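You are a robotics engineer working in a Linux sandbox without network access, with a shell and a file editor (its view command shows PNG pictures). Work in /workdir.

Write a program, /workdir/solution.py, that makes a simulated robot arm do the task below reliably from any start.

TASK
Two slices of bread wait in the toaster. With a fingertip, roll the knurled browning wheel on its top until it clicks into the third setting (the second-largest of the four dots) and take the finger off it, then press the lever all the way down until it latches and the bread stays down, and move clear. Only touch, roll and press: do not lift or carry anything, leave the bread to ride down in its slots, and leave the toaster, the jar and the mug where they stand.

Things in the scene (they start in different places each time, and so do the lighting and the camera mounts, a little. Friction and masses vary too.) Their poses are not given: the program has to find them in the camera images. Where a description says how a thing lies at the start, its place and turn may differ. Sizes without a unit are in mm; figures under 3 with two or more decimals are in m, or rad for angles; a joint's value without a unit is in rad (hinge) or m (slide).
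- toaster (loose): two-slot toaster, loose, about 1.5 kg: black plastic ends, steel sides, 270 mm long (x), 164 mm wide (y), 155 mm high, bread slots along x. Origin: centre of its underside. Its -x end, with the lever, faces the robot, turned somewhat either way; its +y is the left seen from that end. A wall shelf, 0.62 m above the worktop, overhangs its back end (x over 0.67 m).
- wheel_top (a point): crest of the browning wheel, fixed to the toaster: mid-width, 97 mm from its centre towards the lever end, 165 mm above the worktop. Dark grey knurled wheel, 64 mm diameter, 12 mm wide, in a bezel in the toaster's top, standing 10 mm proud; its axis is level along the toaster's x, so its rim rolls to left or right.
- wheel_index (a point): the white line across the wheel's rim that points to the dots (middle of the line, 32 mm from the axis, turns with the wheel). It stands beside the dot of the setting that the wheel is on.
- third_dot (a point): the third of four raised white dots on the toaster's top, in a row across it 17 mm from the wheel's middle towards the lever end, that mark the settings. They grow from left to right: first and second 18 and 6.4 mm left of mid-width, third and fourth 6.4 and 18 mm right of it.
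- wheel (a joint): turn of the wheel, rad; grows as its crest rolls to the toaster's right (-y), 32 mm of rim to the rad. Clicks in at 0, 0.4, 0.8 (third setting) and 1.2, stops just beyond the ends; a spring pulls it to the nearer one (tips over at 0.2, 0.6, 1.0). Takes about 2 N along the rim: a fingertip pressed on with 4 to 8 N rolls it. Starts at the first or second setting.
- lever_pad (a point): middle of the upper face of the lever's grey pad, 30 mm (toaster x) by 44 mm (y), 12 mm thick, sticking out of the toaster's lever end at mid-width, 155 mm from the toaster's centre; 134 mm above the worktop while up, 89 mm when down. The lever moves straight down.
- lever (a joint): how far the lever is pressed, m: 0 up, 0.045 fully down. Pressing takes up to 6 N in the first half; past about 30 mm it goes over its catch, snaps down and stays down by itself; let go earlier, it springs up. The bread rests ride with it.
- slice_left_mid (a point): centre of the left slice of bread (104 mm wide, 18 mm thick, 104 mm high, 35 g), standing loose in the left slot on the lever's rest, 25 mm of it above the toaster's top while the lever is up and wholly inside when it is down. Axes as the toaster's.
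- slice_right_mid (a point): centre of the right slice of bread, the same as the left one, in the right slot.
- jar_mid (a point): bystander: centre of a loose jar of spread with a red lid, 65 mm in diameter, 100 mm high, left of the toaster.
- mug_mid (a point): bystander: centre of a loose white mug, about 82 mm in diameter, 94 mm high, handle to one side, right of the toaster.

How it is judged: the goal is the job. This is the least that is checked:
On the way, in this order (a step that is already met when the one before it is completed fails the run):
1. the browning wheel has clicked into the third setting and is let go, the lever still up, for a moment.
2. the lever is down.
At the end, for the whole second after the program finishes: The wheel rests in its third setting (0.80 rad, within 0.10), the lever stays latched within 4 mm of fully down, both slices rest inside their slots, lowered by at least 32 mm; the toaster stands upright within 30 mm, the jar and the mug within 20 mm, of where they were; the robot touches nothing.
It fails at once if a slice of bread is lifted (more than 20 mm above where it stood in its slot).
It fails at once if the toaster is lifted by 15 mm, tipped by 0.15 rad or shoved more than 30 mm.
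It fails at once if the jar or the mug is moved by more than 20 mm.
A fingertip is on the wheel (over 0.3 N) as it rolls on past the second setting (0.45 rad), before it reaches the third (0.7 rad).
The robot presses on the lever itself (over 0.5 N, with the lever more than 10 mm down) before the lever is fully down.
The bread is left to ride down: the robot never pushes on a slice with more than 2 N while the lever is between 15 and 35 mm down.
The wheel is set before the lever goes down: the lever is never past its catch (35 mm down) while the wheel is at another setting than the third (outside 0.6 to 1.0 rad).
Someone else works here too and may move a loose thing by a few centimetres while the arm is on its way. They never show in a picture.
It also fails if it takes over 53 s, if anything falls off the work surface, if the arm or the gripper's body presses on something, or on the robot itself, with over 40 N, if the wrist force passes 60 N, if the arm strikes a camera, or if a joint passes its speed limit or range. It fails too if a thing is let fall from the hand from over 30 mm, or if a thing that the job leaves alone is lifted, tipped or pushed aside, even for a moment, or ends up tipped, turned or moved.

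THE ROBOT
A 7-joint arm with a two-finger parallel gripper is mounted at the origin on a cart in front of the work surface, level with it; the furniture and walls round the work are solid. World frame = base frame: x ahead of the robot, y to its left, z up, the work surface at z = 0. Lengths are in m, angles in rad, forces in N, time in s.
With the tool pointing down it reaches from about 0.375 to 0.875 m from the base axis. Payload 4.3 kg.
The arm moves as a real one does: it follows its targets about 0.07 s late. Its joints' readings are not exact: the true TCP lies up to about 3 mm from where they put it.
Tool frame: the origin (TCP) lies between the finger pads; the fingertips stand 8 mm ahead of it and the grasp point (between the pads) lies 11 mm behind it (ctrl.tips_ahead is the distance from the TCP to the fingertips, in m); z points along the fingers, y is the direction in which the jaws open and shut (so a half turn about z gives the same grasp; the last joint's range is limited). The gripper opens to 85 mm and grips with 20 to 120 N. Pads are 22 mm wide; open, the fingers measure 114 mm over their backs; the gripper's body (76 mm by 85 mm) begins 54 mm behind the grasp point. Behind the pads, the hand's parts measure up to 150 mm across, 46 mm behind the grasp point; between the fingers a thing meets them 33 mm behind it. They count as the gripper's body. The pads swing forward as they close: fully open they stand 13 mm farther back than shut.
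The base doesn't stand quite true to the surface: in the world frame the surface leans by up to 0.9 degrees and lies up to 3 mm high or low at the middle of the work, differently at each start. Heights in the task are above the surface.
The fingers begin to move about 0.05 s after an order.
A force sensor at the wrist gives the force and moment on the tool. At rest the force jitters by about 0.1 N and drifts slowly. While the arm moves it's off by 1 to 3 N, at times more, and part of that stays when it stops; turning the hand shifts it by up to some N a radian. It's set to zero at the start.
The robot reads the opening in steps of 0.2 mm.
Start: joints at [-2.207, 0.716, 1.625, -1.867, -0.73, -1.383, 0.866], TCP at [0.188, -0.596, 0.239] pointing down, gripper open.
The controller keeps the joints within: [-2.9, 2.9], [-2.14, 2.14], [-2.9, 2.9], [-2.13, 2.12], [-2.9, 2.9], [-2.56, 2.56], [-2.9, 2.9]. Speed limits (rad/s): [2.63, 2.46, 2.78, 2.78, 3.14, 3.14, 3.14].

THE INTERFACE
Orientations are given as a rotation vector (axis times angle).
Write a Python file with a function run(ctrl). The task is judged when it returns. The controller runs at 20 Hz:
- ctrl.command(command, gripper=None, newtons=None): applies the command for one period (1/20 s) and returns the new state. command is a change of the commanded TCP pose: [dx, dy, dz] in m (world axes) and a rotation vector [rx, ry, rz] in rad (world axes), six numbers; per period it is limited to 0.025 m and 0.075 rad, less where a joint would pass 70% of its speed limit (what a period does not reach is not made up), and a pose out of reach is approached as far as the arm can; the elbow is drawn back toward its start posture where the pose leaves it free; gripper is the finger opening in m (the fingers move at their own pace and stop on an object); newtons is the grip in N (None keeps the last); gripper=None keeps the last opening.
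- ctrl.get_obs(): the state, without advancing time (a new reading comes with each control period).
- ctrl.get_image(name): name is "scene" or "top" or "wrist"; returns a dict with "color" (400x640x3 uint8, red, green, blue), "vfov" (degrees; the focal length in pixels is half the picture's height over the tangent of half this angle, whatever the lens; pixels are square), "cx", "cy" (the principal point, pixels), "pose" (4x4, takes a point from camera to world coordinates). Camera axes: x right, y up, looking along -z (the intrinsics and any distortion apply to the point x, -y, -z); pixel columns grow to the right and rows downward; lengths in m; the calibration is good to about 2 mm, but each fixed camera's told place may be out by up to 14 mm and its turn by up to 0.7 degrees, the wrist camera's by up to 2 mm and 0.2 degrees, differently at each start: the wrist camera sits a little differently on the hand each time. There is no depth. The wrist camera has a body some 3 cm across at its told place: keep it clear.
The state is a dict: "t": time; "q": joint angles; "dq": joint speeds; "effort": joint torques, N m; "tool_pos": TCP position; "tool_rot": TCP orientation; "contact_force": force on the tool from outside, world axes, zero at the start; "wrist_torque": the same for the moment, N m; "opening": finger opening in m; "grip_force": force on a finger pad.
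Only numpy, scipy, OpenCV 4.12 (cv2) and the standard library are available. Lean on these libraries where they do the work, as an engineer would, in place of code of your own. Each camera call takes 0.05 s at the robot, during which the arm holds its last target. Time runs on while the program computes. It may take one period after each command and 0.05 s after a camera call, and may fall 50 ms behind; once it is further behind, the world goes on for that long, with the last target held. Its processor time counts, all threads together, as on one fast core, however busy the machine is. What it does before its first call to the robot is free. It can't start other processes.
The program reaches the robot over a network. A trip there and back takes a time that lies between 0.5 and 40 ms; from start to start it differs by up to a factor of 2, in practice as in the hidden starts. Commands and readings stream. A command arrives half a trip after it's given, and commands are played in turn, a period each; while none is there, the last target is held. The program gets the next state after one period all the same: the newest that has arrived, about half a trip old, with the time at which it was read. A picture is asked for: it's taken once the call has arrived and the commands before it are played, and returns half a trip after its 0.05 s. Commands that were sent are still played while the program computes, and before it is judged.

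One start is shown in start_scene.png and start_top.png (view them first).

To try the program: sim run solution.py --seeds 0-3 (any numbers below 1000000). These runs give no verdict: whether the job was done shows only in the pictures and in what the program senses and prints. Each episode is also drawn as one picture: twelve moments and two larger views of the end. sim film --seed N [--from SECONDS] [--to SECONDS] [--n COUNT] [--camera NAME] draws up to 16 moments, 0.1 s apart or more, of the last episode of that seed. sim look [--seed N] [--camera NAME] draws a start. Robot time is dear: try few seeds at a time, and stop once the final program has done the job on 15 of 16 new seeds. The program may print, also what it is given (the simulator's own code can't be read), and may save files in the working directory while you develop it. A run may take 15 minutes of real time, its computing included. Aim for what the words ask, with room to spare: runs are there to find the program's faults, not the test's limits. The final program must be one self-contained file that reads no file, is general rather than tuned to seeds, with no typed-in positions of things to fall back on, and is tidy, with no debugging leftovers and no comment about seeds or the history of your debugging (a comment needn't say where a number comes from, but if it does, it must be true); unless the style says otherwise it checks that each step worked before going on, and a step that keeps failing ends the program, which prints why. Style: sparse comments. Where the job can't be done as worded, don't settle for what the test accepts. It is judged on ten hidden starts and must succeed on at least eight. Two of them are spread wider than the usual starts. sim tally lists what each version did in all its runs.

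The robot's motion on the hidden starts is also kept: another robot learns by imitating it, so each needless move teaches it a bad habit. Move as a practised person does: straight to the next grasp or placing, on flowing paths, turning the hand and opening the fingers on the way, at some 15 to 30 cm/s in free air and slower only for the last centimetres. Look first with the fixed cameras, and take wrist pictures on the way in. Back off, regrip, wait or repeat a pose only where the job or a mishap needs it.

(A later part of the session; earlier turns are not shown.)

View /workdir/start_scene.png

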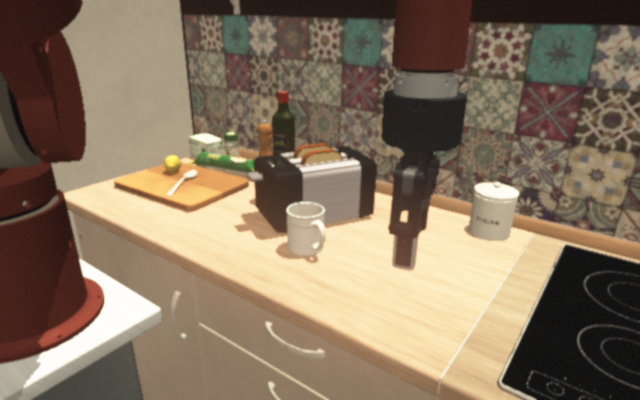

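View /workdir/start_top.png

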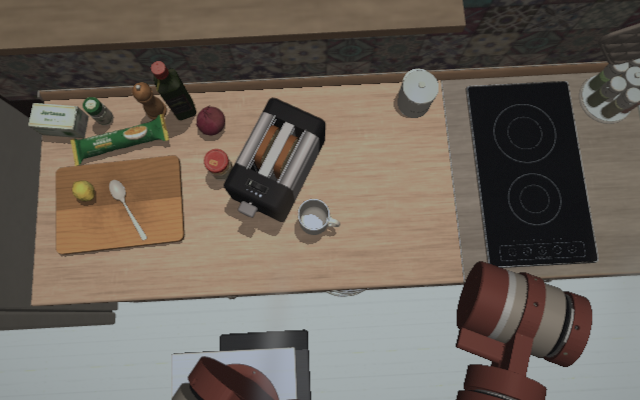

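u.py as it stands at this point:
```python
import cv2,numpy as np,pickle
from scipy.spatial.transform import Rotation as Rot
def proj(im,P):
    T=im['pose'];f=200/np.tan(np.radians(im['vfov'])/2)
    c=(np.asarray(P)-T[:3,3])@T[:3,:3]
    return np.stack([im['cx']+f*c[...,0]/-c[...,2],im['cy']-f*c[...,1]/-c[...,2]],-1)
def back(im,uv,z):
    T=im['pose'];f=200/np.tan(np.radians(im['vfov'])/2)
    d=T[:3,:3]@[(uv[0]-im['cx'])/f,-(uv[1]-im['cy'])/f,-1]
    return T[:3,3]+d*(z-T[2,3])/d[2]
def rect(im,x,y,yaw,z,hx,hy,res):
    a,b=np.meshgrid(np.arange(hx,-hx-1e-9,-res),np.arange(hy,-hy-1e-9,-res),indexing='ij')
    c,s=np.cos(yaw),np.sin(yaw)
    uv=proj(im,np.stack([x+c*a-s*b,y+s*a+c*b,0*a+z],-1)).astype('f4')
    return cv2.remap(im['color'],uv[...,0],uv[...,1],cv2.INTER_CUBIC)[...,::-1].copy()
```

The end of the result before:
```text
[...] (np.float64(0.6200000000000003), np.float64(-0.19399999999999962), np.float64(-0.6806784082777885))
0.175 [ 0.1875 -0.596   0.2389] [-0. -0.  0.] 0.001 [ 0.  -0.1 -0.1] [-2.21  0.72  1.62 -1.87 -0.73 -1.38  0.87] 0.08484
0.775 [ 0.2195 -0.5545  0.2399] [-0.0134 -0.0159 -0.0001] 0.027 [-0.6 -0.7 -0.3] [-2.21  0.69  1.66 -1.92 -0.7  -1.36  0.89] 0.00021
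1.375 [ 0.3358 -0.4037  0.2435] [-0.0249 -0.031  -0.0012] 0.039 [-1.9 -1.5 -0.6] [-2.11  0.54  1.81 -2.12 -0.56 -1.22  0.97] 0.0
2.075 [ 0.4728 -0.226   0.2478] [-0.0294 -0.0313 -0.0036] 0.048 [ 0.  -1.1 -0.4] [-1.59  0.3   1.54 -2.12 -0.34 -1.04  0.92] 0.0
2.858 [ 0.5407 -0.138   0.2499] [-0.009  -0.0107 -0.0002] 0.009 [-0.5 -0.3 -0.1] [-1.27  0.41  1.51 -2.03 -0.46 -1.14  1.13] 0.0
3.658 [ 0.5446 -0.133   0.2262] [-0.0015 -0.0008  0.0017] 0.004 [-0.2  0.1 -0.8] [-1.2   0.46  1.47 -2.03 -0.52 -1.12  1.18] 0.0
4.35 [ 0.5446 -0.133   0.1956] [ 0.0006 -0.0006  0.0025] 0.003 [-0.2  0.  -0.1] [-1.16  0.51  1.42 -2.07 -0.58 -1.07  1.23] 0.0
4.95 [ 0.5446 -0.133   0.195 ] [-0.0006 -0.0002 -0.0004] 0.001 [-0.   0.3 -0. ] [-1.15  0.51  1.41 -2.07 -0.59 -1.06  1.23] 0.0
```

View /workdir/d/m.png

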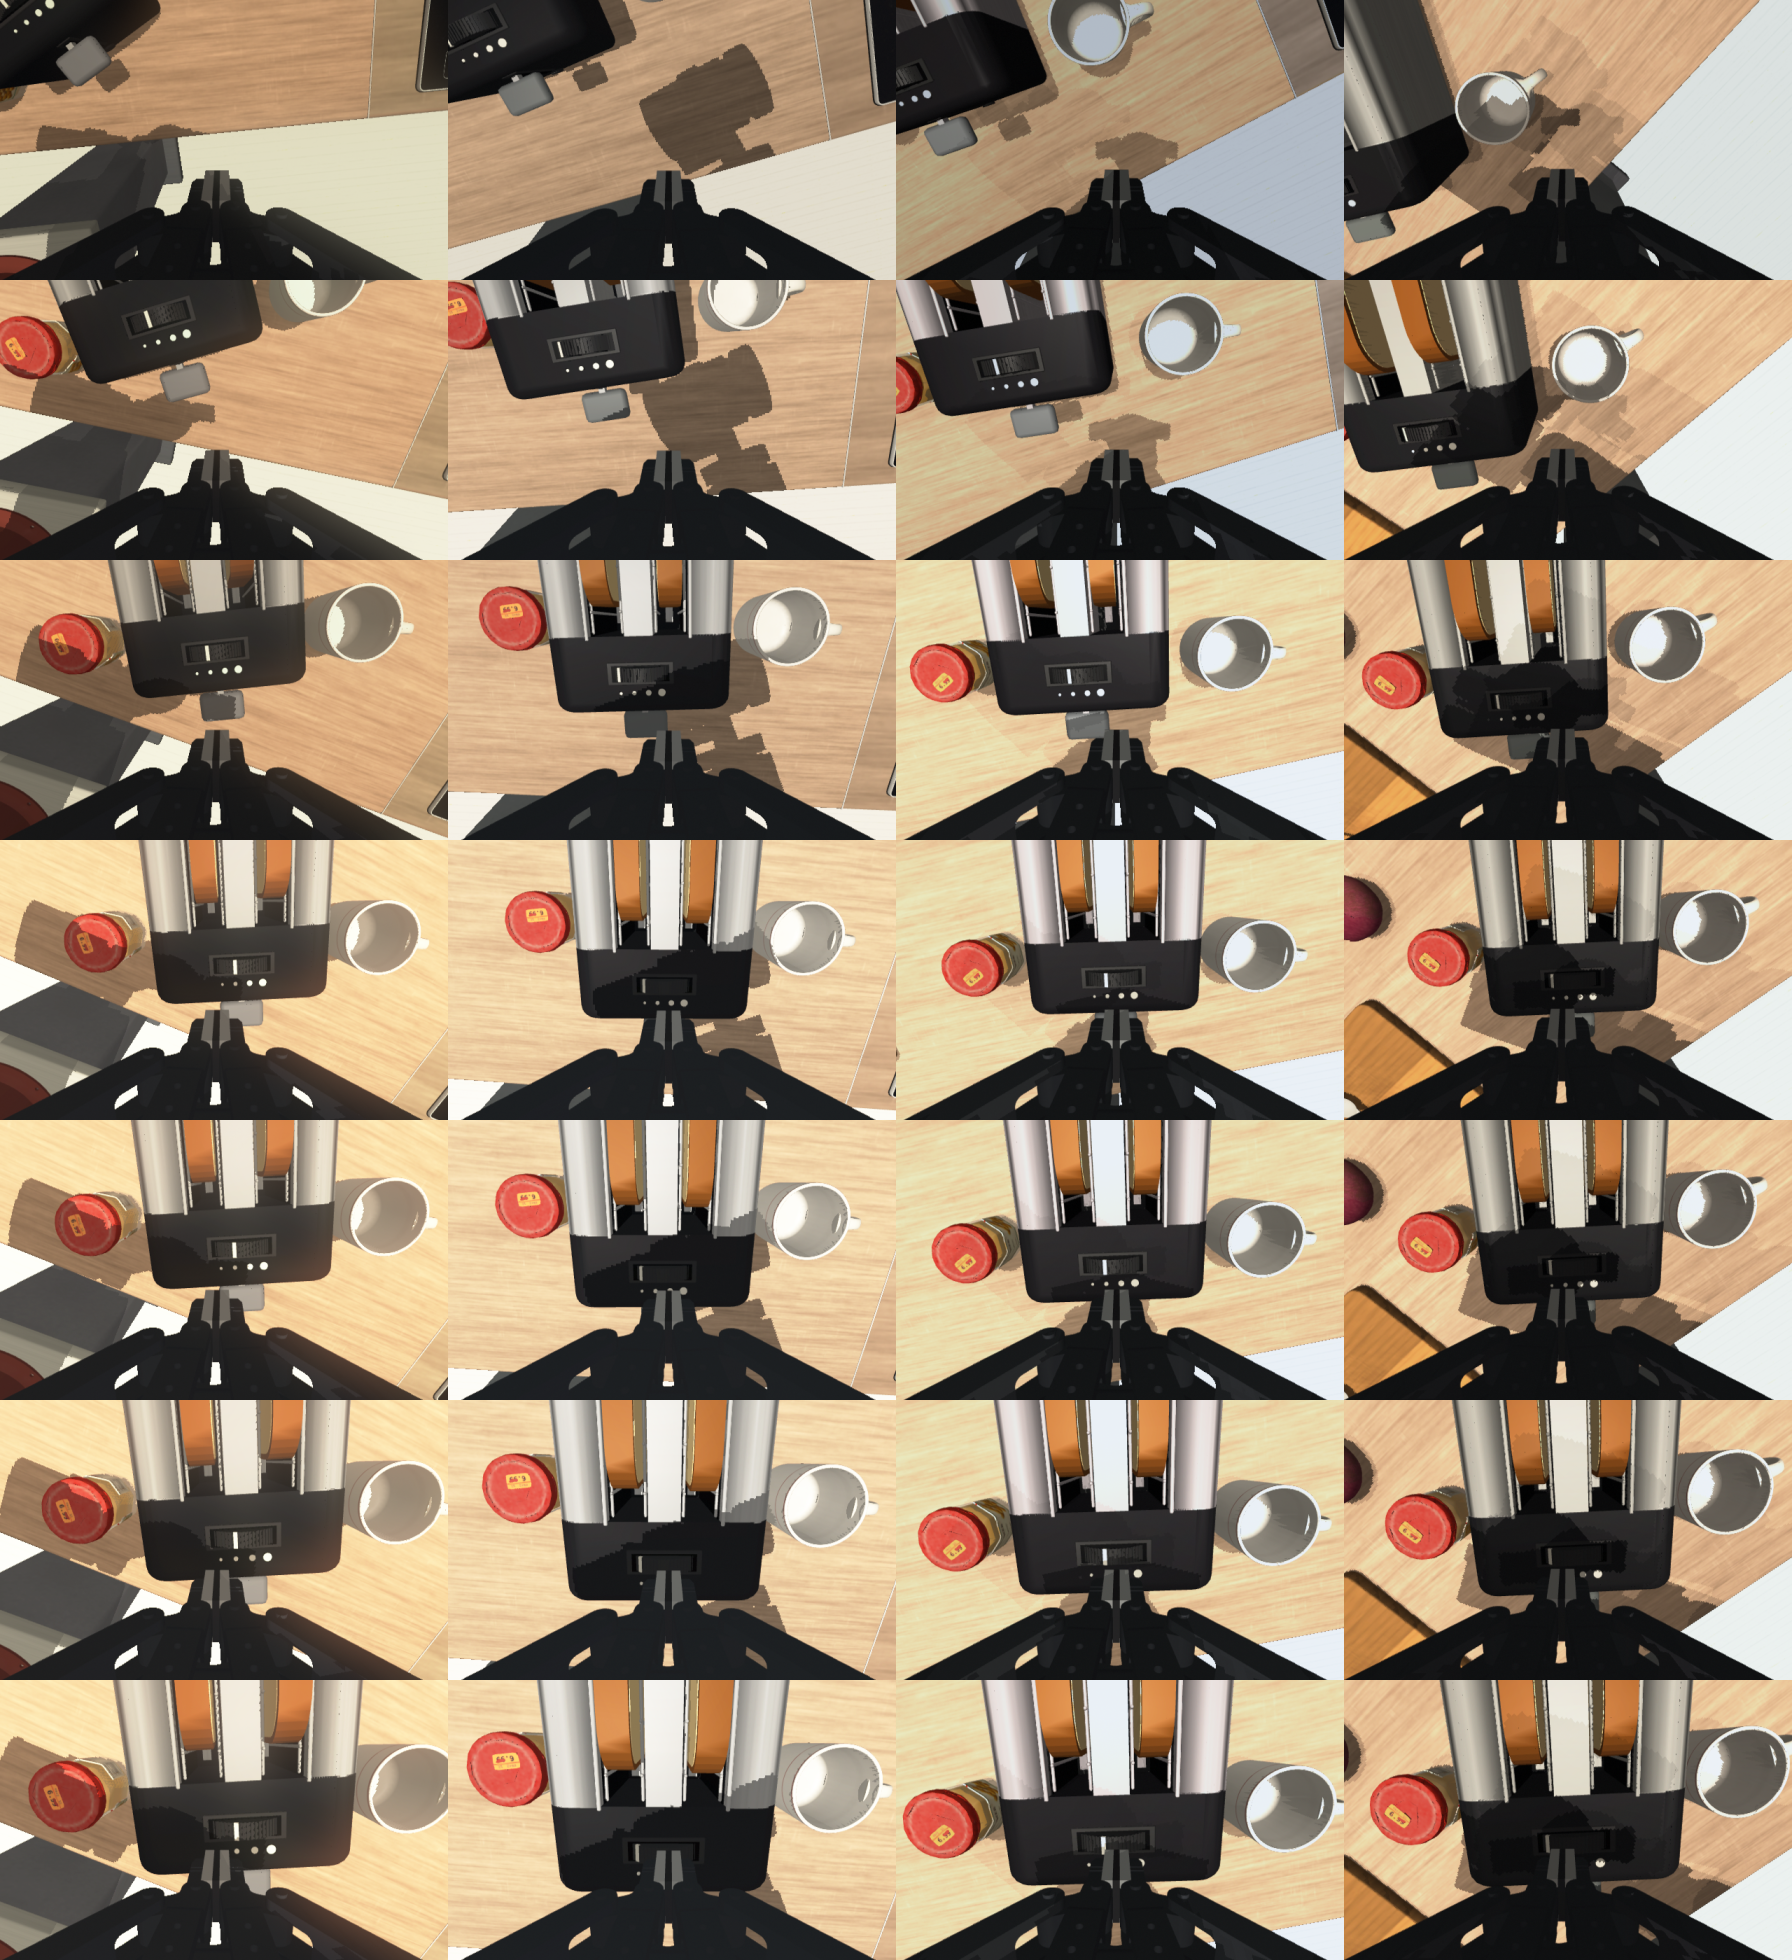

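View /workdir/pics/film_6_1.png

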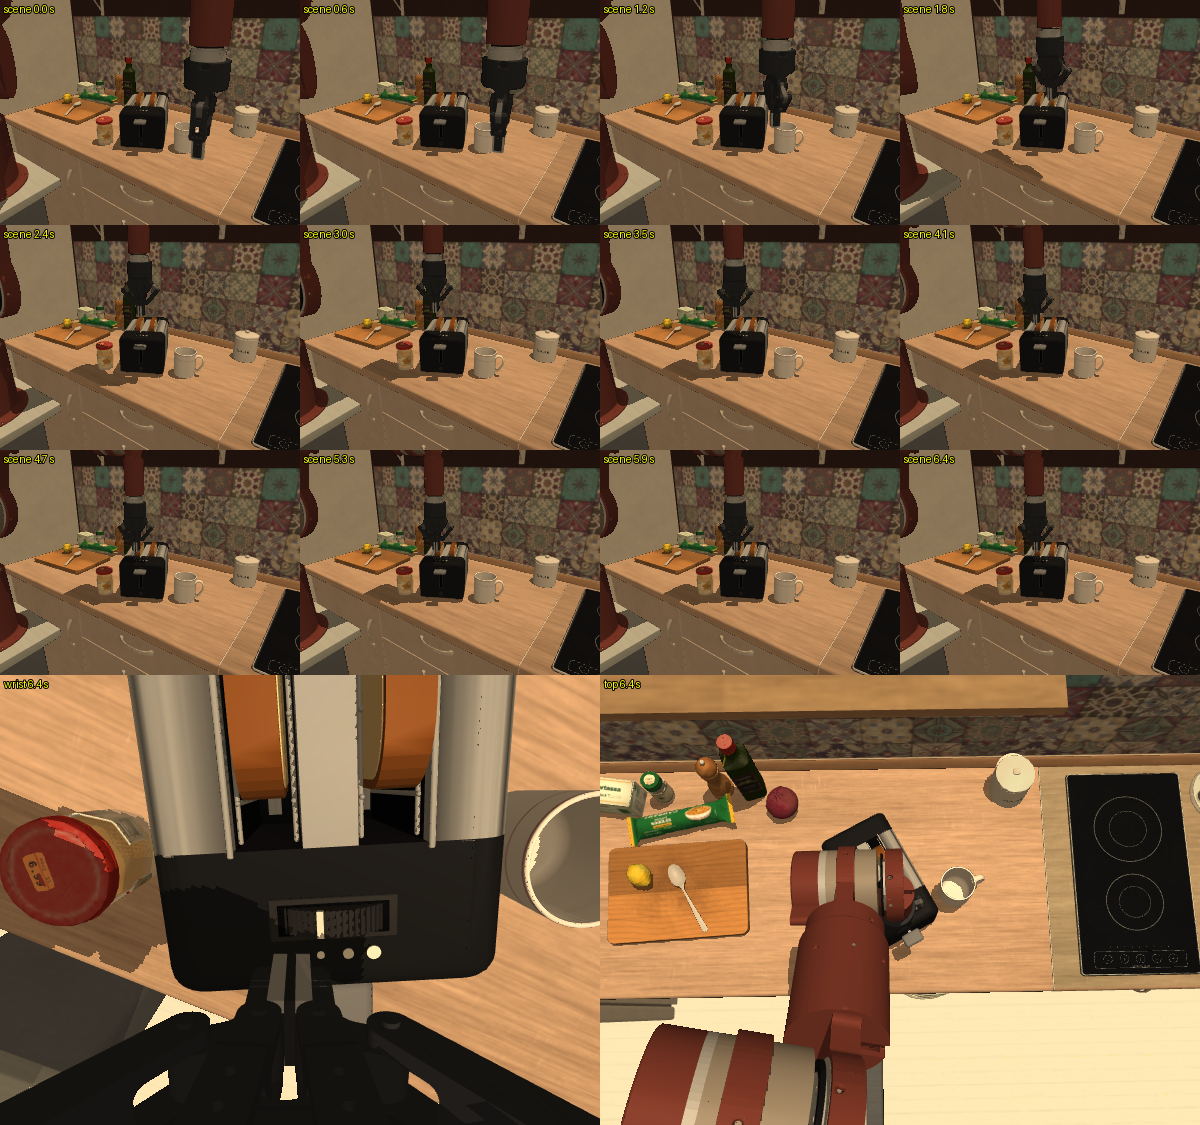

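```bash
cd /workdir; cat > kin.py <<'E'
from u import *
from scipy.optimize import least_squares
np.set_printoptions(precision=4,suppress=True,linewidth=170)
O=[o for i in range(4) for p,r,o in pickle.load(open('d/q%d.pkl'%i,'rb'))['log']]
Q=np.array([o['q'] for o in O]);P=np.array([o['tool_pos'] for o in O]);Rm=Rot.from_rotvec([o['tool_rot'] for o in O])
import itertools
best=[]
for sg in itertools.product((1,-1),repeat=7):
  for ax in ('zyzyzyz',):
    R=Rot.identity(len(Q[::10]))
    for j in range(7): R=R*Rot.from_euler(ax[j],sg[j]*Q[::10,j])
    E=R.inv()*Rm[::10]; best.append(((E*E[0].inv()).magnitude().max(),sg,E[0].as_rotvec()))
best.sort(key=lambda b:b[0]);print(best[:4])
sg=best[0][1]
Rs=[Rot.identity(len(Q))]
for j in range(7): Rs.append(Rs[-1]*Rot.from_euler('zyzyzyz'[j],sg[j]*Q[:,j]))
A=np.concatenate([r.as_matrix() for r in Rs],2).reshape(-1,24)
x,*_=np.linalg.lstsq(A,P.ravel(),rcond=1e-5);print(x.reshape(8,3),np.abs(A@x-P.ravel()).max())
for p,r,o in pickle.load(open('d/q0.pkl','rb'))['log'][20::2]: print(round(o['t'],3),p,o['tool_pos']-p,(Rot.from_rotvec(o['tool_rot'])*Rot.from_rotvec(r).inv()).as_rotvec(),o['q'].round(2))
E
python3 kin.py
```

```text
[(np.float64(1.9738597201349845e-15), (1, 1, 1, -1, 1, -1, 1), array([0.    , 0.    , 3.1415])), (np.float64(0.028758383076970172), (1, -1, 1, 1, 1, 1, 1), array([0.0023, 0.0009, 3.1415])), (np.float64(0.3707299626250457), (1, 1, 1, 1, -1, 1, 1), array([ 0.0645, -0.0758,  2.7479])), (np.float64(0.37821261052690003), (1, -1, 1, -1, -1, -1, 1), array([-0.0624,  0.0762,  2.7479]))]
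[[-0.      0.      0.1823]
 [ 0.      0.0553  0.1823]
 [ 0.      0.0553  0.2461]
 [-0.     -0.045   0.2461]
 [-0.     -0.045   0.1956]
 [ 0.     -0.0346  0.1956]
 [ 0.     -0.0346  0.1824]
 [ 0.     -0.      0.1824]] 7.771561172376096e-16
1.167 [ 0.2614 -0.4911  0.2421] [-0.0163 -0.0204  0.0001] [-0.0023  0.0009 -0.1082] [-2.22  0.69  1.82 -2.04 -0.68 -1.36  0.61]
1.267 [ 0.2776 -0.4682  0.2428] [-0.0181 -0.0222 -0.0001] [-0.0023  0.0007 -0.1149] [-2.21  0.69  1.87 -2.08 -0.67 -1.36  0.55]
1.367 [ 0.2946 -0.444   0.2435] [-0.0182 -0.0231 -0.0003] [-0.0013 -0.0011 -0.1148] [-2.19  0.68  1.91 -2.11 -0.65 -1.35  0.49]
1.467 [ 0.3121 -0.4193  0.2443] [-0.0074 -0.0201 -0.0026] [ 0.0249 -0.0347 -0.0854] [-2.16  0.62  1.89 -2.13 -0.59 -1.26  0.33]
1.567 [ 0.3297 -0.3943  0.245 ] [-0.0095 -0.0216 -0.0077] [ 0.0463 -0.041  -0.1215] [-2.09  0.46  1.73 -2.13 -0.45 -1.11  0.12]
1.667 [ 0.347  -0.3698  0.2458] [-0.0272 -0.0325  0.0008] [-0.0039  0.0044 -0.1548] [-1.98  0.3   1.56 -2.13 -0.35 -1.04 -0.06]
1.85 [ 0.3636 -0.3462  0.2465] [-0.0107 -0.0164  0.0073] [-0.0278  0.009  -0.083 ] [-1.81  0.21  1.43 -2.13 -0.28 -1.   -0.23]
1.95 [ 0.3793 -0.324   0.2472] [-0.0156 -0.0253  0.0025] [-0.011   0.0034 -0.0971] [-1.77  0.22  1.43 -2.13 -0.27 -1.   -0.29]
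2.05 [ 0.3937 -0.3036  0.2478] [-0.0159 -0.0237 -0.0013] [ 0.0054 -0.0009 -0.0985] [-1.7   0.22  1.39 -2.13 -0.25 -0.99 -0.36]
2.233 [ 0.4065 -0.2854  0.2483] [-0.0076 -0.0106 -0.0005] [ 0.0007  0.0028 -0.0511] [-1.6   0.2   1.35 -2.13 -0.24 -0.99 -0.41]
2.333 [ 0.4176 -0.2697  0.2488] [-0.014  -0.0202 -0.0007] [-0.0001  0.0024 -0.0723] [-1.59  0.2   1.35 -2.13 -0.24 -0.99 -0.43]
2.433 [ 0.4268 -0.2567  0.2492] [-0.0138 -0.0201 -0.0008] [ 0.0004  0.0015 -0.0671] [-1.56  0.2   1.36 -2.13 -0.24 -0.99 -0.44]
2.617 [ 0.434  -0.2465  0.2495] [-0.0036 -0.0058 -0.0002] [ 0.002  -0.0028 -0.0262] [-1.52  0.2   1.38 -2.13 -0.24 -0.99 -0.44]
2.717 [ 0.4393 -0.239   0.2497] [-0.0082 -0.0102 -0.0008] [ 0.0021  0.0012 -0.0352] [-1.51  0.2   1.38 -2.13 -0.24 -0.99 -0.43]
2.817 [ 0.4427 -0.234   0.2499] [-0.009  -0.01   -0.0015] [ 0.0011  0.0048 -0.0314] [-1.5   0.21  1.38 -2.13 -0.24 -1.   -0.42]
2.917 [ 0.4447 -0.2313  0.2494] [-0.0072 -0.0062 -0.0015] [ 0.002   0.0057 -0.0242] [-1.48  0.21  1.39 -2.13 -0.25 -1.   -0.41]
3.1 [ 0.4455 -0.2302  0.2476] [-0.0047 -0.0019 -0.0005] [ 0.0014  0.0067 -0.0168] [-1.47  0.21  1.38 -2.13 -0.25 -1.   -0.4 ]
3.2 [ 0.4456 -0.23    0.2443] [-0.0057 -0.0029  0.0021] [ 0.0007  0.0087 -0.0199] [-1.46  0.22  1.37 -2.12 -0.25 -1.   -0.4 ]
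3.3 [ 0.4456 -0.23    0.2394] [-0.0062 -0.0045  0.0041] [-0.0006  0.009  -0.0262] [-1.43  0.22  1.34 -2.12 -0.26 -0.99 -0.4 ]
3.4 [ 0.4456 -0.23    0.2332] [-0.0064 -0.0053  0.0052] [-0.0008  0.0083 -0.0287] [-1.39  0.23  1.28 -2.12 -0.26 -0.98 -0.41]
3.583 [ 0.4456 -0.23    0.2262] [-0.0073 -0.0053  0.0016] [ 0.0003  0.0105 -0.0314] [-1.32  0.24  1.18 -2.12 -0.28 -0.95 -0.42]
3.683 [ 0.4456 -0.23    0.2188] [-0.0051 -0.003   0.0063] [ 0.0015  0.008  -0.0239] [-1.3   0.25  1.16 -2.12 -0.28 -0.95 -0.42]
3.783 [ 0.4456 -0.23    0.2118] [-0.0032 -0.0032  0.0071] [-0.0005  0.0036 -0.0215] [-1.25  0.26  1.11 -2.12 -0.29 -0.93 -0.43]
3.967 [ 0.4456 -0.23    0.2056] [-0.0068 -0.005   0.0008] [ 0.0011  0.0096 -0.03  ] [-1.18  0.28  1.02 -2.12 -0.3  -0.9  -0.43]
4.067 [ 0.4456 -0.23    0.2007] [-0.004  -0.0026  0.004 ] [ 0.0023  0.006  -0.0222] [-1.17  0.28  1.01 -2.12 -0.3  -0.9  -0.43]
4.167 [ 0.4456 -0.23    0.1974] [-0.0019 -0.0025  0.0037] [ 0.0004  0.0014 -0.0193] [-1.15  0.29  0.98 -2.12 -0.31 -0.88 -0.44]
4.267 [ 0.4456 -0.23    0.1956] [-0.0044 -0.0046  0.0012] [ 0.0001  0.0045 -0.0254] [-1.13  0.29  0.95 -2.12 -0.31 -0.87 -0.44]
4.367 [ 0.4456 -0.23    0.195 ] [-0.0052 -0.0049 -0.0008] [ 0.0012  0.0059 -0.0274] [-1.12  0.3   0.94 -2.12 -0.32 -0.87 -0.44]
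4.467 [ 0.4456 -0.23    0.195 ] [-0.0045 -0.0043 -0.0011] [ 0.0014  0.0048 -0.0256] [-1.12  0.3   0.94 -2.12 -0.32 -0.87 -0.44]
4.567 [ 0.4456 -0.23    0.195 ] [-0.0044 -0.0043 -0.0011] [ 0.0014  0.0048 -0.0254] [-1.12  0.3   0.94 -2.12 -0.32 -0.87 -0.44]
4.667 [ 0.4456 -0.23    0.195 ] [-0.0042 -0.0041 -0.001 ] [ 0.0014  0.0046 -0.0247] [-1.12  0.3   0.94 -2.12 -0.32 -0.87 -0.44]
4.767 [ 0.4456 -0.23    0.195 ] [-0.0038 -0.0039 -0.0008] [ 0.0014  0.004  -0.0241] [-1.12  0.3   0.94 -2.12 -0.32 -0.87 -0.44]
4.867 [ 0.4456 -0.23    0.195 ] [-0.0032 -0.004  -0.0007] [ 0.0014  0.0029 -0.0241] [-1.12  0.3   0.94 -2.12 -0.32 -0.87 -0.44]
```

```bash
cd /workdir; python3 -c "
from u import *
R=[]
for i in range(4):
    D=pickle.load(open('d/q%d.pkl'%i,'rb'));x,y,yaw=D['c'];x-=.097*np.cos(yaw);y-=.097*np.sin(yaw)
    L=[rect(D['im'][j][1],x,y,yaw,.155,.07,.11,.00035) for j in (1,3,5)]
    R.append(np.hstack([(255*(l/255.)**.6).astype('u1') for l in L]))
cv2.imwrite('d/m.png',np.vstack(R))
"
```

View /workdir/d/m.png

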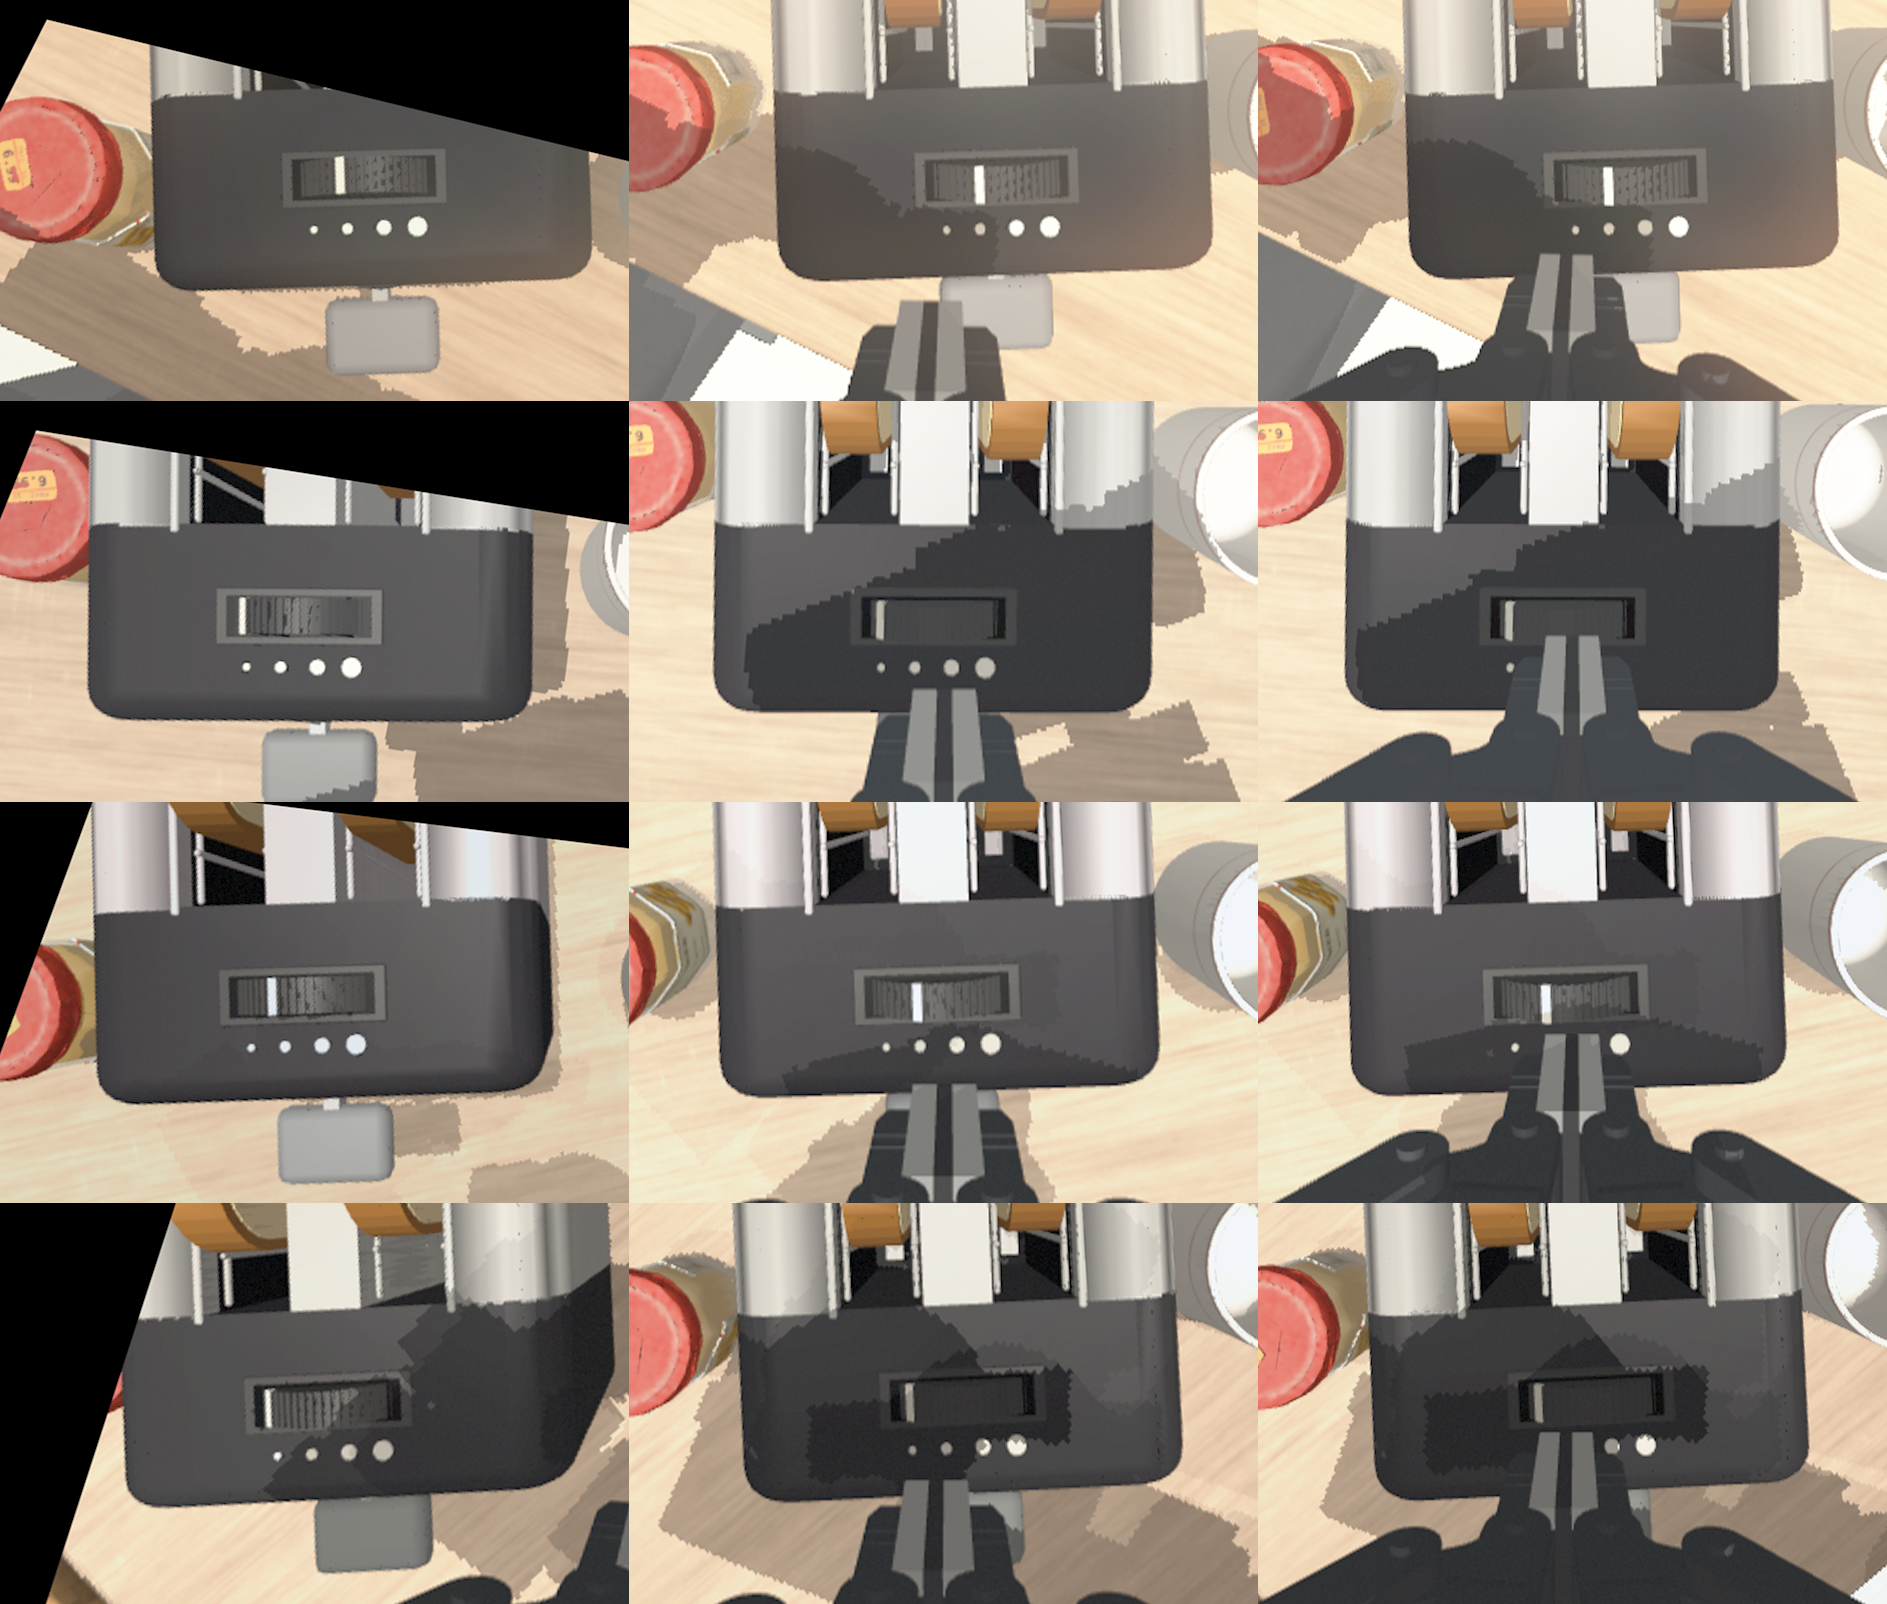

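```bash
cd /workdir; cat > solution.py <<'E'
"""Roll a toaster's browning wheel to the third setting, then press its lever down."""
from collections import deque
from dataclasses import dataclass
from itertools import permutations

import cv2
import numpy as np
from scipy.interpolate import CubicHermiteSpline
from scipy.spatial.transform import Rotation

cv2.setNumThreads(1)

DT = 0.05
UP = np.array([0.0, 0.0, 1.0])

# The toaster in its own frame.
TOP_Z = 0.155
WHEEL_X, WHEEL_Z, WHEEL_R = -0.097, 0.165, 0.032
DOT_X, DOT_Z = -0.114, 0.156
DOT_Y = np.array([0.018, 0.0064, -0.0064, -0.018])
CLICK, THIRD, INDEX_AT_CREST = 0.4, 0.8, 0.6
PAD_Z, LEVER_TRAVEL = 0.134, 0.045
PRESS_X = -0.162  # outer half of the pad, so that the knuckles clear the toaster

TIP_HALF_THICKNESS = 0.0065
ROLL_FORCE = 6.0
TRIES = 3


class Failed(Exception):
    pass


def turn(angle):
    return Rotation.from_euler("z", angle).as_matrix()


@dataclass
class Toaster:
    origin: np.ndarray
    yaw: float

    def direction(self, x, y, z):
        return np.stack(np.broadcast_arrays(x, y, z), -1) @ turn(self.yaw).T

    def point(self, x, y, z):
        return self.origin + self.direction(x, y, z)


# ---------------------------------------------------------------- vision

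def sample(image, points, colour=False):
    """The picture's brightness (or colour) at a grid of world points."""
    pose = image["pose"]
    focal = image["color"].shape[0] / 2 / np.tan(np.radians(image["vfov"]) / 2)
    cam = ((points - pose[:3, 3]) @ pose[:3, :3]).astype(np.float32)
    u = np.float32(image["cx"]) - np.float32(focal) * cam[..., 0] / cam[..., 2]
    v = np.float32(image["cy"]) + np.float32(focal) * cam[..., 1] / cam[..., 2]
    source = image["color"] if colour else cv2.cvtColor(image["color"], cv2.COLOR_RGB2GRAY)
    return cv2.remap(source.astype(np.float32), u, v, cv2.INTER_LINEAR,
                     borderMode=cv2.BORDER_REPLICATE)


def toaster_template(yaw, cell, half):
    """Light and dark areas of the toaster's top, on a rim of worktop."""
    grid = np.arange(-half, half + 1) * cell
    a, b = np.meshgrid(grid, grid, indexing="ij")
    x = np.cos(yaw) * a + np.sin(yaw) * b
    y = np.abs(np.cos(yaw) * b - np.sin(yaw) * a)
    shade = np.ones(x.shape, np.float32)
    shade[(np.abs(x) < 0.135) & (y < 0.082)] = 0
    steel = (x > -0.065) & (x < 0.086) & (y < 0.078)
    shade[steel] = 1
    shade[steel & (y > 0.014) & (y < 0.040)] = 0.25
    shade[(x < -0.142) & (y < 0.022)] = 0.75
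    shade = cv2.GaussianBlur(shade, (0, 0), 0.8)
    inside = (np.abs(x) < 0.148) & (y < 0.092)
    return (shade - shade[inside].mean()) * inside


CELL, HALF = 0.004, 44
TEMPLATES = [(yaw, toaster_template(yaw, CELL, HALF)) for yaw in np.radians(np.arange(-72, 73, 3))]


def find_toaster(image):
    """Rough pose from the top camera, or None."""
    xs, ys = np.arange(0.18, 1.0, CELL), np.arange(-0.68, 0.4, CELL)
    plan = sample(image, np.stack(np.broadcast_arrays(xs[:, None], ys, TOP_Z), -1))
    matches = []
    for yaw, template in TEMPLATES:
        _, score, _, (col, row) = cv2.minMaxLoc(cv2.matchTemplate(plan, template, cv2.TM_CCOEFF_NORMED))
        matches.append((score, xs[row + HALF], ys[col + HALF], yaw))
    score, x, y, yaw = max(matches)
    return Toaster(np.array([x, y, 0.0]), yaw) if score > 0.3 else None


def white_spots(image, guess, reach=0.09, cell=0.0006):
    """Centres (toaster x, y) and areas of small round spots much lighter than their ground."""
    grid = np.arange(-reach, reach, cell)
    light = np.log(sample(image, guess.point(DOT_X + grid[:, None], grid, DOT_Z)) + 4)
    relief = cv2.morphologyEx(light, cv2.MORPH_TOPHAT, np.ones((15, 15), np.uint8))
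    peak = cv2.dilate(relief, np.ones((7, 7), np.uint8))
    mask = (relief > np.maximum(0.45, 0.5 * peak)).astype(np.uint8)
    _, _, stats, centres = cv2.connectedComponentsWithStats(mask)
    width, height, area = stats[1:, 2] * cell, stats[1:, 3] * cell, stats[1:, 4] * cell ** 2
    keep = ((np.maximum(width, height) < 0.010) & (area > 2.5e-6)
            & (np.maximum(width, height) < 1.8 * np.minimum(width, height)))
    return centres[1:][keep, ::-1] * cell - reach + [DOT_X, 0], area[keep]


def find_dots(image, guess):
    """Exact pose from the row of four dots in a wrist picture, or None."""
    spots, areas = white_spots(image, guess)
    share = (DOT_Y[0] - DOT_Y) / np.ptp(DOT_Y)
    rows = []
    for first, last in permutations(range(len(spots)), 2):
        span = spots[first] - spots[last]
        if abs(np.hypot(*span) / np.ptp(DOT_Y) - 1) > 0.12 or span[1] < 1.5 * abs(span[0]):
            continue
        misses = np.linalg.norm(spots - (spots[first] - np.outer(share, span))[:, None], axis=2)
        row, miss = misses.argmin(1), misses.min(1).max()
        if miss < 0.0015 and areas[last] > 2 * areas[first] and areas[row[2]] > areas[first]:
            rows.append((miss, tuple(row)))
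    if not rows:
        return None
    dots = guess.point(*spots[list(min(rows)[1])].T, DOT_Z)
    across, middle = np.polyfit(DOT_Y, dots, 1)
    # The row's apparent length gives its distance from the camera.
    eye = image["pose"][:3, 3]
    middle = eye + (middle - eye) / np.linalg.norm(across)
    yaw = np.arctan2(-across[0], across[1])
    return Toaster(middle - turn(yaw) @ [DOT_X, 0, DOT_Z], yaw)


def read_wheel(image, toaster):
    """The wheel's turn from its index line, or None."""
    turns = np.arange(-0.16, 1.361, 0.01)
    angle = turns[:, None] - INDEX_AT_CREST
    rim = toaster.point(WHEEL_X + np.linspace(-0.004, 0.004, 9), -WHEEL_R * np.sin(angle),
                        WHEEL_Z - WHEEL_R * (1 - np.cos(angle)))
    light = np.median(np.log(sample(image, rim) + 4), axis=1).astype(np.float32)[:, None]
    relief = cv2.morphologyEx(light, cv2.MORPH_TOPHAT, np.ones((25, 1), np.uint8))
    relief = cv2.GaussianBlur(relief, (1, 0), 0.1, sigmaY=3).ravel()
    return turns[relief.argmax()] if relief.max() > 0.4 else None


# ---------------------------------------------------------------- motion

class Arm:
    """Steers the fingertip, pointing down; a pose is (x, y, z, yaw)."""

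    def __init__(self, ctrl):
        self.ctrl = ctrl
        self.obs = ctrl.get_obs()
        self.target = self.pose
        self.velocity = np.zeros(4)
        self.sent = deque([self.target] * 5, maxlen=5)
        self.forces = deque([self.obs["contact_force"]], maxlen=4)

    @property
    def axes(self):
        return Rotation.from_rotvec(self.obs["tool_rot"]).as_matrix()

    @property
    def pose(self):
        axes = self.axes
        tip = self.obs["tool_pos"] + axes[:, 2] * self.ctrl.tips_ahead
        return np.append(tip, np.arctan2(axes[1, 0], axes[0, 0]))

    @property
    def force(self):
        return self.obs["contact_force"]

    def step(self, target, free=True):
        move = target - self.target
        self.velocity = move / DT
        lean = np.zeros(3)
        if free:
            # Make up what the controller dropped: whatever lies outside the recent targets.
            pose = self.pose
            lost = np.clip(pose, np.min(self.sent, 0) - 0.001, np.max(self.sent, 0) + 0.001) - pose
            move = move + 0.2 * lost
            lean = 0.1 * np.cross(self.axes[:, 2], -UP)
        self.target = target
        self.sent.append(target)
        self.obs = self.ctrl.command(np.r_[move[:3], lean + move[3] * UP], gripper=0.0)
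        self.forces.append(self.force)

    def glide(self, *legs):
        """Flow through legs of (point, yaw, velocity there, duration)."""
        times, poses, speeds = [0], [self.target], [self.velocity]
        for point, yaw, velocity, duration in legs:
            times.append(times[-1] + max(2, round(duration / DT)))
            poses.append(np.append(point, yaw))
            speeds.append(np.append(velocity, 0.0))
        path = CubicHermiteSpline(np.array(times) * DT, poses, speeds)
        for k in range(1, times[-1] + 1):
            self.step(path(k * DT))

    def time_to(self, point, speed, least):
        return max(least, np.linalg.norm(point - self.target[:3]) / speed)

    def nudge(self, move):
        self.step(self.target + np.append(move, 0.0), free=False)


# ---------------------------------------------------------------- the job

def look(arm, guess):
    image = arm.ctrl.get_image("wrist")
    toaster = find_dots(image, guess)
    return (toaster, read_wheel(image, toaster)) if toaster else (None, None)


def survey(arm, guess):
    """Find the dots and the index again from farther back."""
    for back, side, height in ((0.135, 0.0, 0.26), (0.15, -0.05, 0.30), (0.12, 0.05, 0.30)):
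        point = guess.point(-back, side, height)
        arm.glide((point, guess.yaw, np.zeros(3), arm.time_to(point, 0.12, 0.6)))
        toaster, wheel = look(arm, guess)
        if wheel is not None:
            return toaster, wheel
    raise Failed("the wrist camera cannot find the wheel and its dots")


def roll_span(wheel):
    """Rim travel from the present setting to the third."""
    return WHEEL_R * (THIRD - CLICK * np.clip(round(wheel / CLICK), 0, 3))


def swing_in(arm, rough):
    """Swing round the base to just short of the wheel, looking on the way."""
    above = rough.point(WHEEL_X - 0.02, 0.0, 0.25)
    side = np.sign(np.cross(arm.target[:3], above)[2])
    heading = side * np.cross(UP, above) / np.hypot(*above[:2])
    near = above - 0.06 * heading
    arm.glide((near, rough.yaw, 0.14 * heading - 0.03 * UP, arm.time_to(near, 0.21, 1.2)))
    toaster, wheel = look(arm, rough)
    return (toaster, wheel) if wheel is not None else survey(arm, toaster or rough)


def close_in(arm, toaster, wheel):
    """Come down towards the wheel as far as the dots stay in view, and look once more."""
    point = toaster.point(WHEEL_X - 0.02, roll_span(wheel) / 2, WHEEL_Z + 0.038)
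    arm.glide((point, toaster.yaw, toaster.direction(0.035, 0.0, -0.06), arm.time_to(point, 0.12, 0.5)))
    seen, wheel = look(arm, toaster)
    return (seen, wheel) if wheel is not None else survey(arm, seen or toaster)


def tip_drop(offset):
    """How far below the crest the flat fingertip sits, this far to the side."""
    edge = max(abs(offset) - TIP_HALF_THICKNESS, 0.0)
    return WHEEL_R - np.sqrt(WHEEL_R ** 2 - edge ** 2)


def roll_wheel(arm, toaster, wheel):
    span = roll_span(wheel)
    start = toaster.point(WHEEL_X, span / 2, WHEEL_Z - tip_drop(span / 2))
    hover = start + 0.008 * UP
    arm.glide((hover, toaster.yaw, -0.015 * UP, arm.time_to(hover, 0.06, 0.6)))
    zero = np.mean(arm.forces, 0)[2]
    while arm.force[2] - zero < 2.0:
        if arm.target[2] < start[2] - 0.008:
            return None
        arm.nudge(-0.012 * DT * UP)
    crest = arm.pose[2] + tip_drop(span / 2)

    def hold():
        return np.clip(0.00005 * (arm.force[2] - zero - ROLL_FORCE), -0.0005, 0.0005) * UP

    for _ in range(8):
        arm.nudge(hold())
    steps = round((0.4 + abs(span) / 0.03) / DT)
    offsets = span / 2 * np.cos(np.linspace(0, np.pi, steps + 1))
    for a, b in zip(offsets, offsets[1:]):
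        arm.nudge(toaster.direction(0.0, b - a, tip_drop(a) - tip_drop(b)) + hold())
    for _ in range(3):
        arm.nudge(hold())
    return crest


def leave_wheel(arm, toaster):
    """Lift off and arc over to the lever's side, where the wheel is in view."""
    lifted = arm.target[:3] + 0.012 * UP
    over = toaster.point(PRESS_X + 0.012, 0.0, WHEEL_Z + 0.012)
    arm.glide((lifted, toaster.yaw, toaster.direction(-0.04, 0.0, 0.05), 0.35),
              (over, toaster.yaw, toaster.direction(-0.06, 0.0, -0.04), 0.55))
    seen, wheel = look(arm, toaster)
    return (seen, wheel) if wheel is not None else survey(arm, seen or toaster)


def press_lever(arm, toaster):
    pad = toaster.point(PRESS_X, 0.0, PAD_Z)
    arm.glide((pad + 0.022 * UP, toaster.yaw, -0.07 * UP, 0.35), (pad + 0.005 * UP, toaster.yaw, -0.04 * UP, 0.3))
    zero = np.mean(arm.forces, 0)[2]
    while True:
        depth = pad[2] - arm.target[2]
        push = arm.force[2] - zero
        if push > 14 or depth > 0.05 or (depth > 0.043 and push > 3):
            break
        arm.nudge(-np.interp(depth, (0.03, 0.04), (0.04, 0.012)) * DT * UP)
    clear = toaster.point(PRESS_X - 0.01, 0.0, 0.23)
    arm.glide((clear, toaster.yaw, np.zeros(3), 1.0))
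    look(arm, toaster)


def run(ctrl):
    arm = Arm(ctrl)
    rough = find_toaster(ctrl.get_image("top"))
    toaster, wheel = swing_in(arm, rough)
    print(rough, toaster, wheel)
    toaster, wheel = close_in(arm, toaster, wheel)
    print(toaster, wheel)
    crest = roll_wheel(arm, toaster, wheel)
    toaster, wheel = leave_wheel(arm, toaster)
    print(crest - WHEEL_Z, toaster, wheel)
    if abs(wheel - THIRD) < 0.1:
        press_lever(arm, toaster)
E
cat > mk.sh <<'E'
# development wrapper: solution + recording
( cat ${1:-solution.py}; cat <<'X'

import pickle, time, sys
_run = run
class _Rec:
    def __init__(s, c): s.c=c; s.tips_ahead=c.tips_ahead; s.log=[]; s.ims=[]
    def get_obs(s): return s.c.get_obs()
    def command(s, cmd, **k):
        o=s.c.command(cmd, **k); f=sys._getframe(1); arm=f.f_locals.get('self')
        while f.f_code.co_name in ('step','glide','nudge'): f=f.f_back
        s.log.append((f.f_code.co_name, np.array(cmd), arm.target.copy(), o)); return o
    def get_image(s, n):
        im=s.c.get_image(n); s.ims.append((n,len(s.log),im)); return im
def run(ctrl):
    r=_Rec(ctrl)
    try: _run(r)
    finally:
        fin=ctrl.get_image('scene'); name='r%d'%(time.time_ns()//1000%10**11)
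        pickle.dump((r.log,r.ims,fin),open('/workdir/d/%s.pkl'%name,'wb')); print(name)
X
) > dev.py
E
cat > t1.py <<'E'
from solution import *
import pickle,time
np.set_printoptions(precision=4,suppress=True,linewidth=170)
for i in range(4):
    D=pickle.load(open('d/q%d.pkl'%i,'rb'));t=time.process_time();g=find_toaster(D['top']);print(g,time.process_time()-t)
    for k,im,o in D['im']:
        t=time.process_time();T=find_dots(im,g)
        print(k,len(white_spots(im,g)[0]),T and (T.point(WHEEL_X,0,WHEEL_Z),round(T.yaw,3),read_wheel(im,T)),round(time.process_time()-t,3))
E
python3 t1.py
```

```text
Toaster(origin=array([ 0.532, -0.184,  0.   ]), yaw=np.float64(0.47123889803846897)) 0.051918649000000094
32 14 None 0.012
38 14 (array([ 0.46  , -0.2423,  0.1648]), np.float64(0.503), np.float64(0.40000000000000047)) 0.014
44 16 (array([ 0.4603, -0.2429,  0.1649]), np.float64(0.502), np.float64(0.40000000000000047)) 0.013
52 11 (array([ 0.4608, -0.2429,  0.1655]), np.float64(0.504), np.float64(0.40000000000000047)) 0.011
60 15 (array([ 0.4607, -0.243 ,  0.1652]), np.float64(0.505), np.float64(0.40000000000000047)) 0.012
66 9 (array([ 0.4606, -0.243 ,  0.1645]), np.float64(0.506), np.float64(0.40000000000000047)) 0.011
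85 13 None 0.01
Toaster(origin=array([ 0.644, -0.272,  0.   ]), yaw=np.float64(0.10471975511965978)) 0.05122954000000002
32 6 (array([ 0.5402, -0.2766,  0.1687]), np.float64(0.092), np.float64(-0.059999999999999915)) 0.012
38 12 (array([ 0.5413, -0.2767,  0.1682]), np.float64(0.096), np.float64(-0.00999999999999987)) 0.012
44 14 (array([ 0.5419, -0.2767,  0.1675]), np.float64(0.107), np.float64(1.3877787807814457e-16)) 0.012
52 18 (array([ 0.5419, -0.2771,  0.1662]), np.float64(0.1), np.float64(1.3877787807814457e-16)) 0.013
60 14 None 0.011
66 15 None 0.011
85 13 None 0.009
Toaster(origin=array([ 0.632, -0.276,  0.   ]), yaw=np.float64(-0.20943951023931956)) 0.04996464900000008
32 7 None 0.007
38 12 (array([ 0.5398, -0.2554,  0.1675]), np.float64(-0.179), np.float64(0.40000000000000047)) 0.009
44 12 (array([ 0.5406, -0.2559,  0.168 ]), np.float64(-0.172), np.float64(0.40000000000000047)) 0.008
52 13 (array([ 0.5408, -0.2561,  0.1678]), np.float64(-0.172), np.float64(0.40000000000000047)) 0.008
60 15 (array([ 0.5408, -0.2563,  0.1674]), np.float64(-0.176), np.float64(0.40000000000000047)) 0.009
66 17 None 0.008
85 16 None 0.008
Toaster(origin=array([ 0.62 , -0.196,  0.   ]), yaw=np.float64(-0.6283185307179586)) 0.04779318899999985
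32 4 None 0.009
38 14 (array([ 0.5411, -0.1403,  0.1699]), np.float64(-0.63), np.float64(1.3877787807814457e-16)) 0.01
44 21 (array([ 0.5423, -0.1396,  0.1682]), np.float64(-0.631), np.float64(1.3877787807814457e-16)) 0.012
52 19 (array([ 0.5427, -0.1396,  0.1671]), np.float64(-0.631), np.float64(1.3877787807814457e-16)) 0.011
60 20 (array([ 0.5427, -0.1397,  0.1669]), np.float64(-0.634), np.float64(1.3877787807814457e-16)) 0.012
66 17 None 0.01
85 15 None 0.01
```

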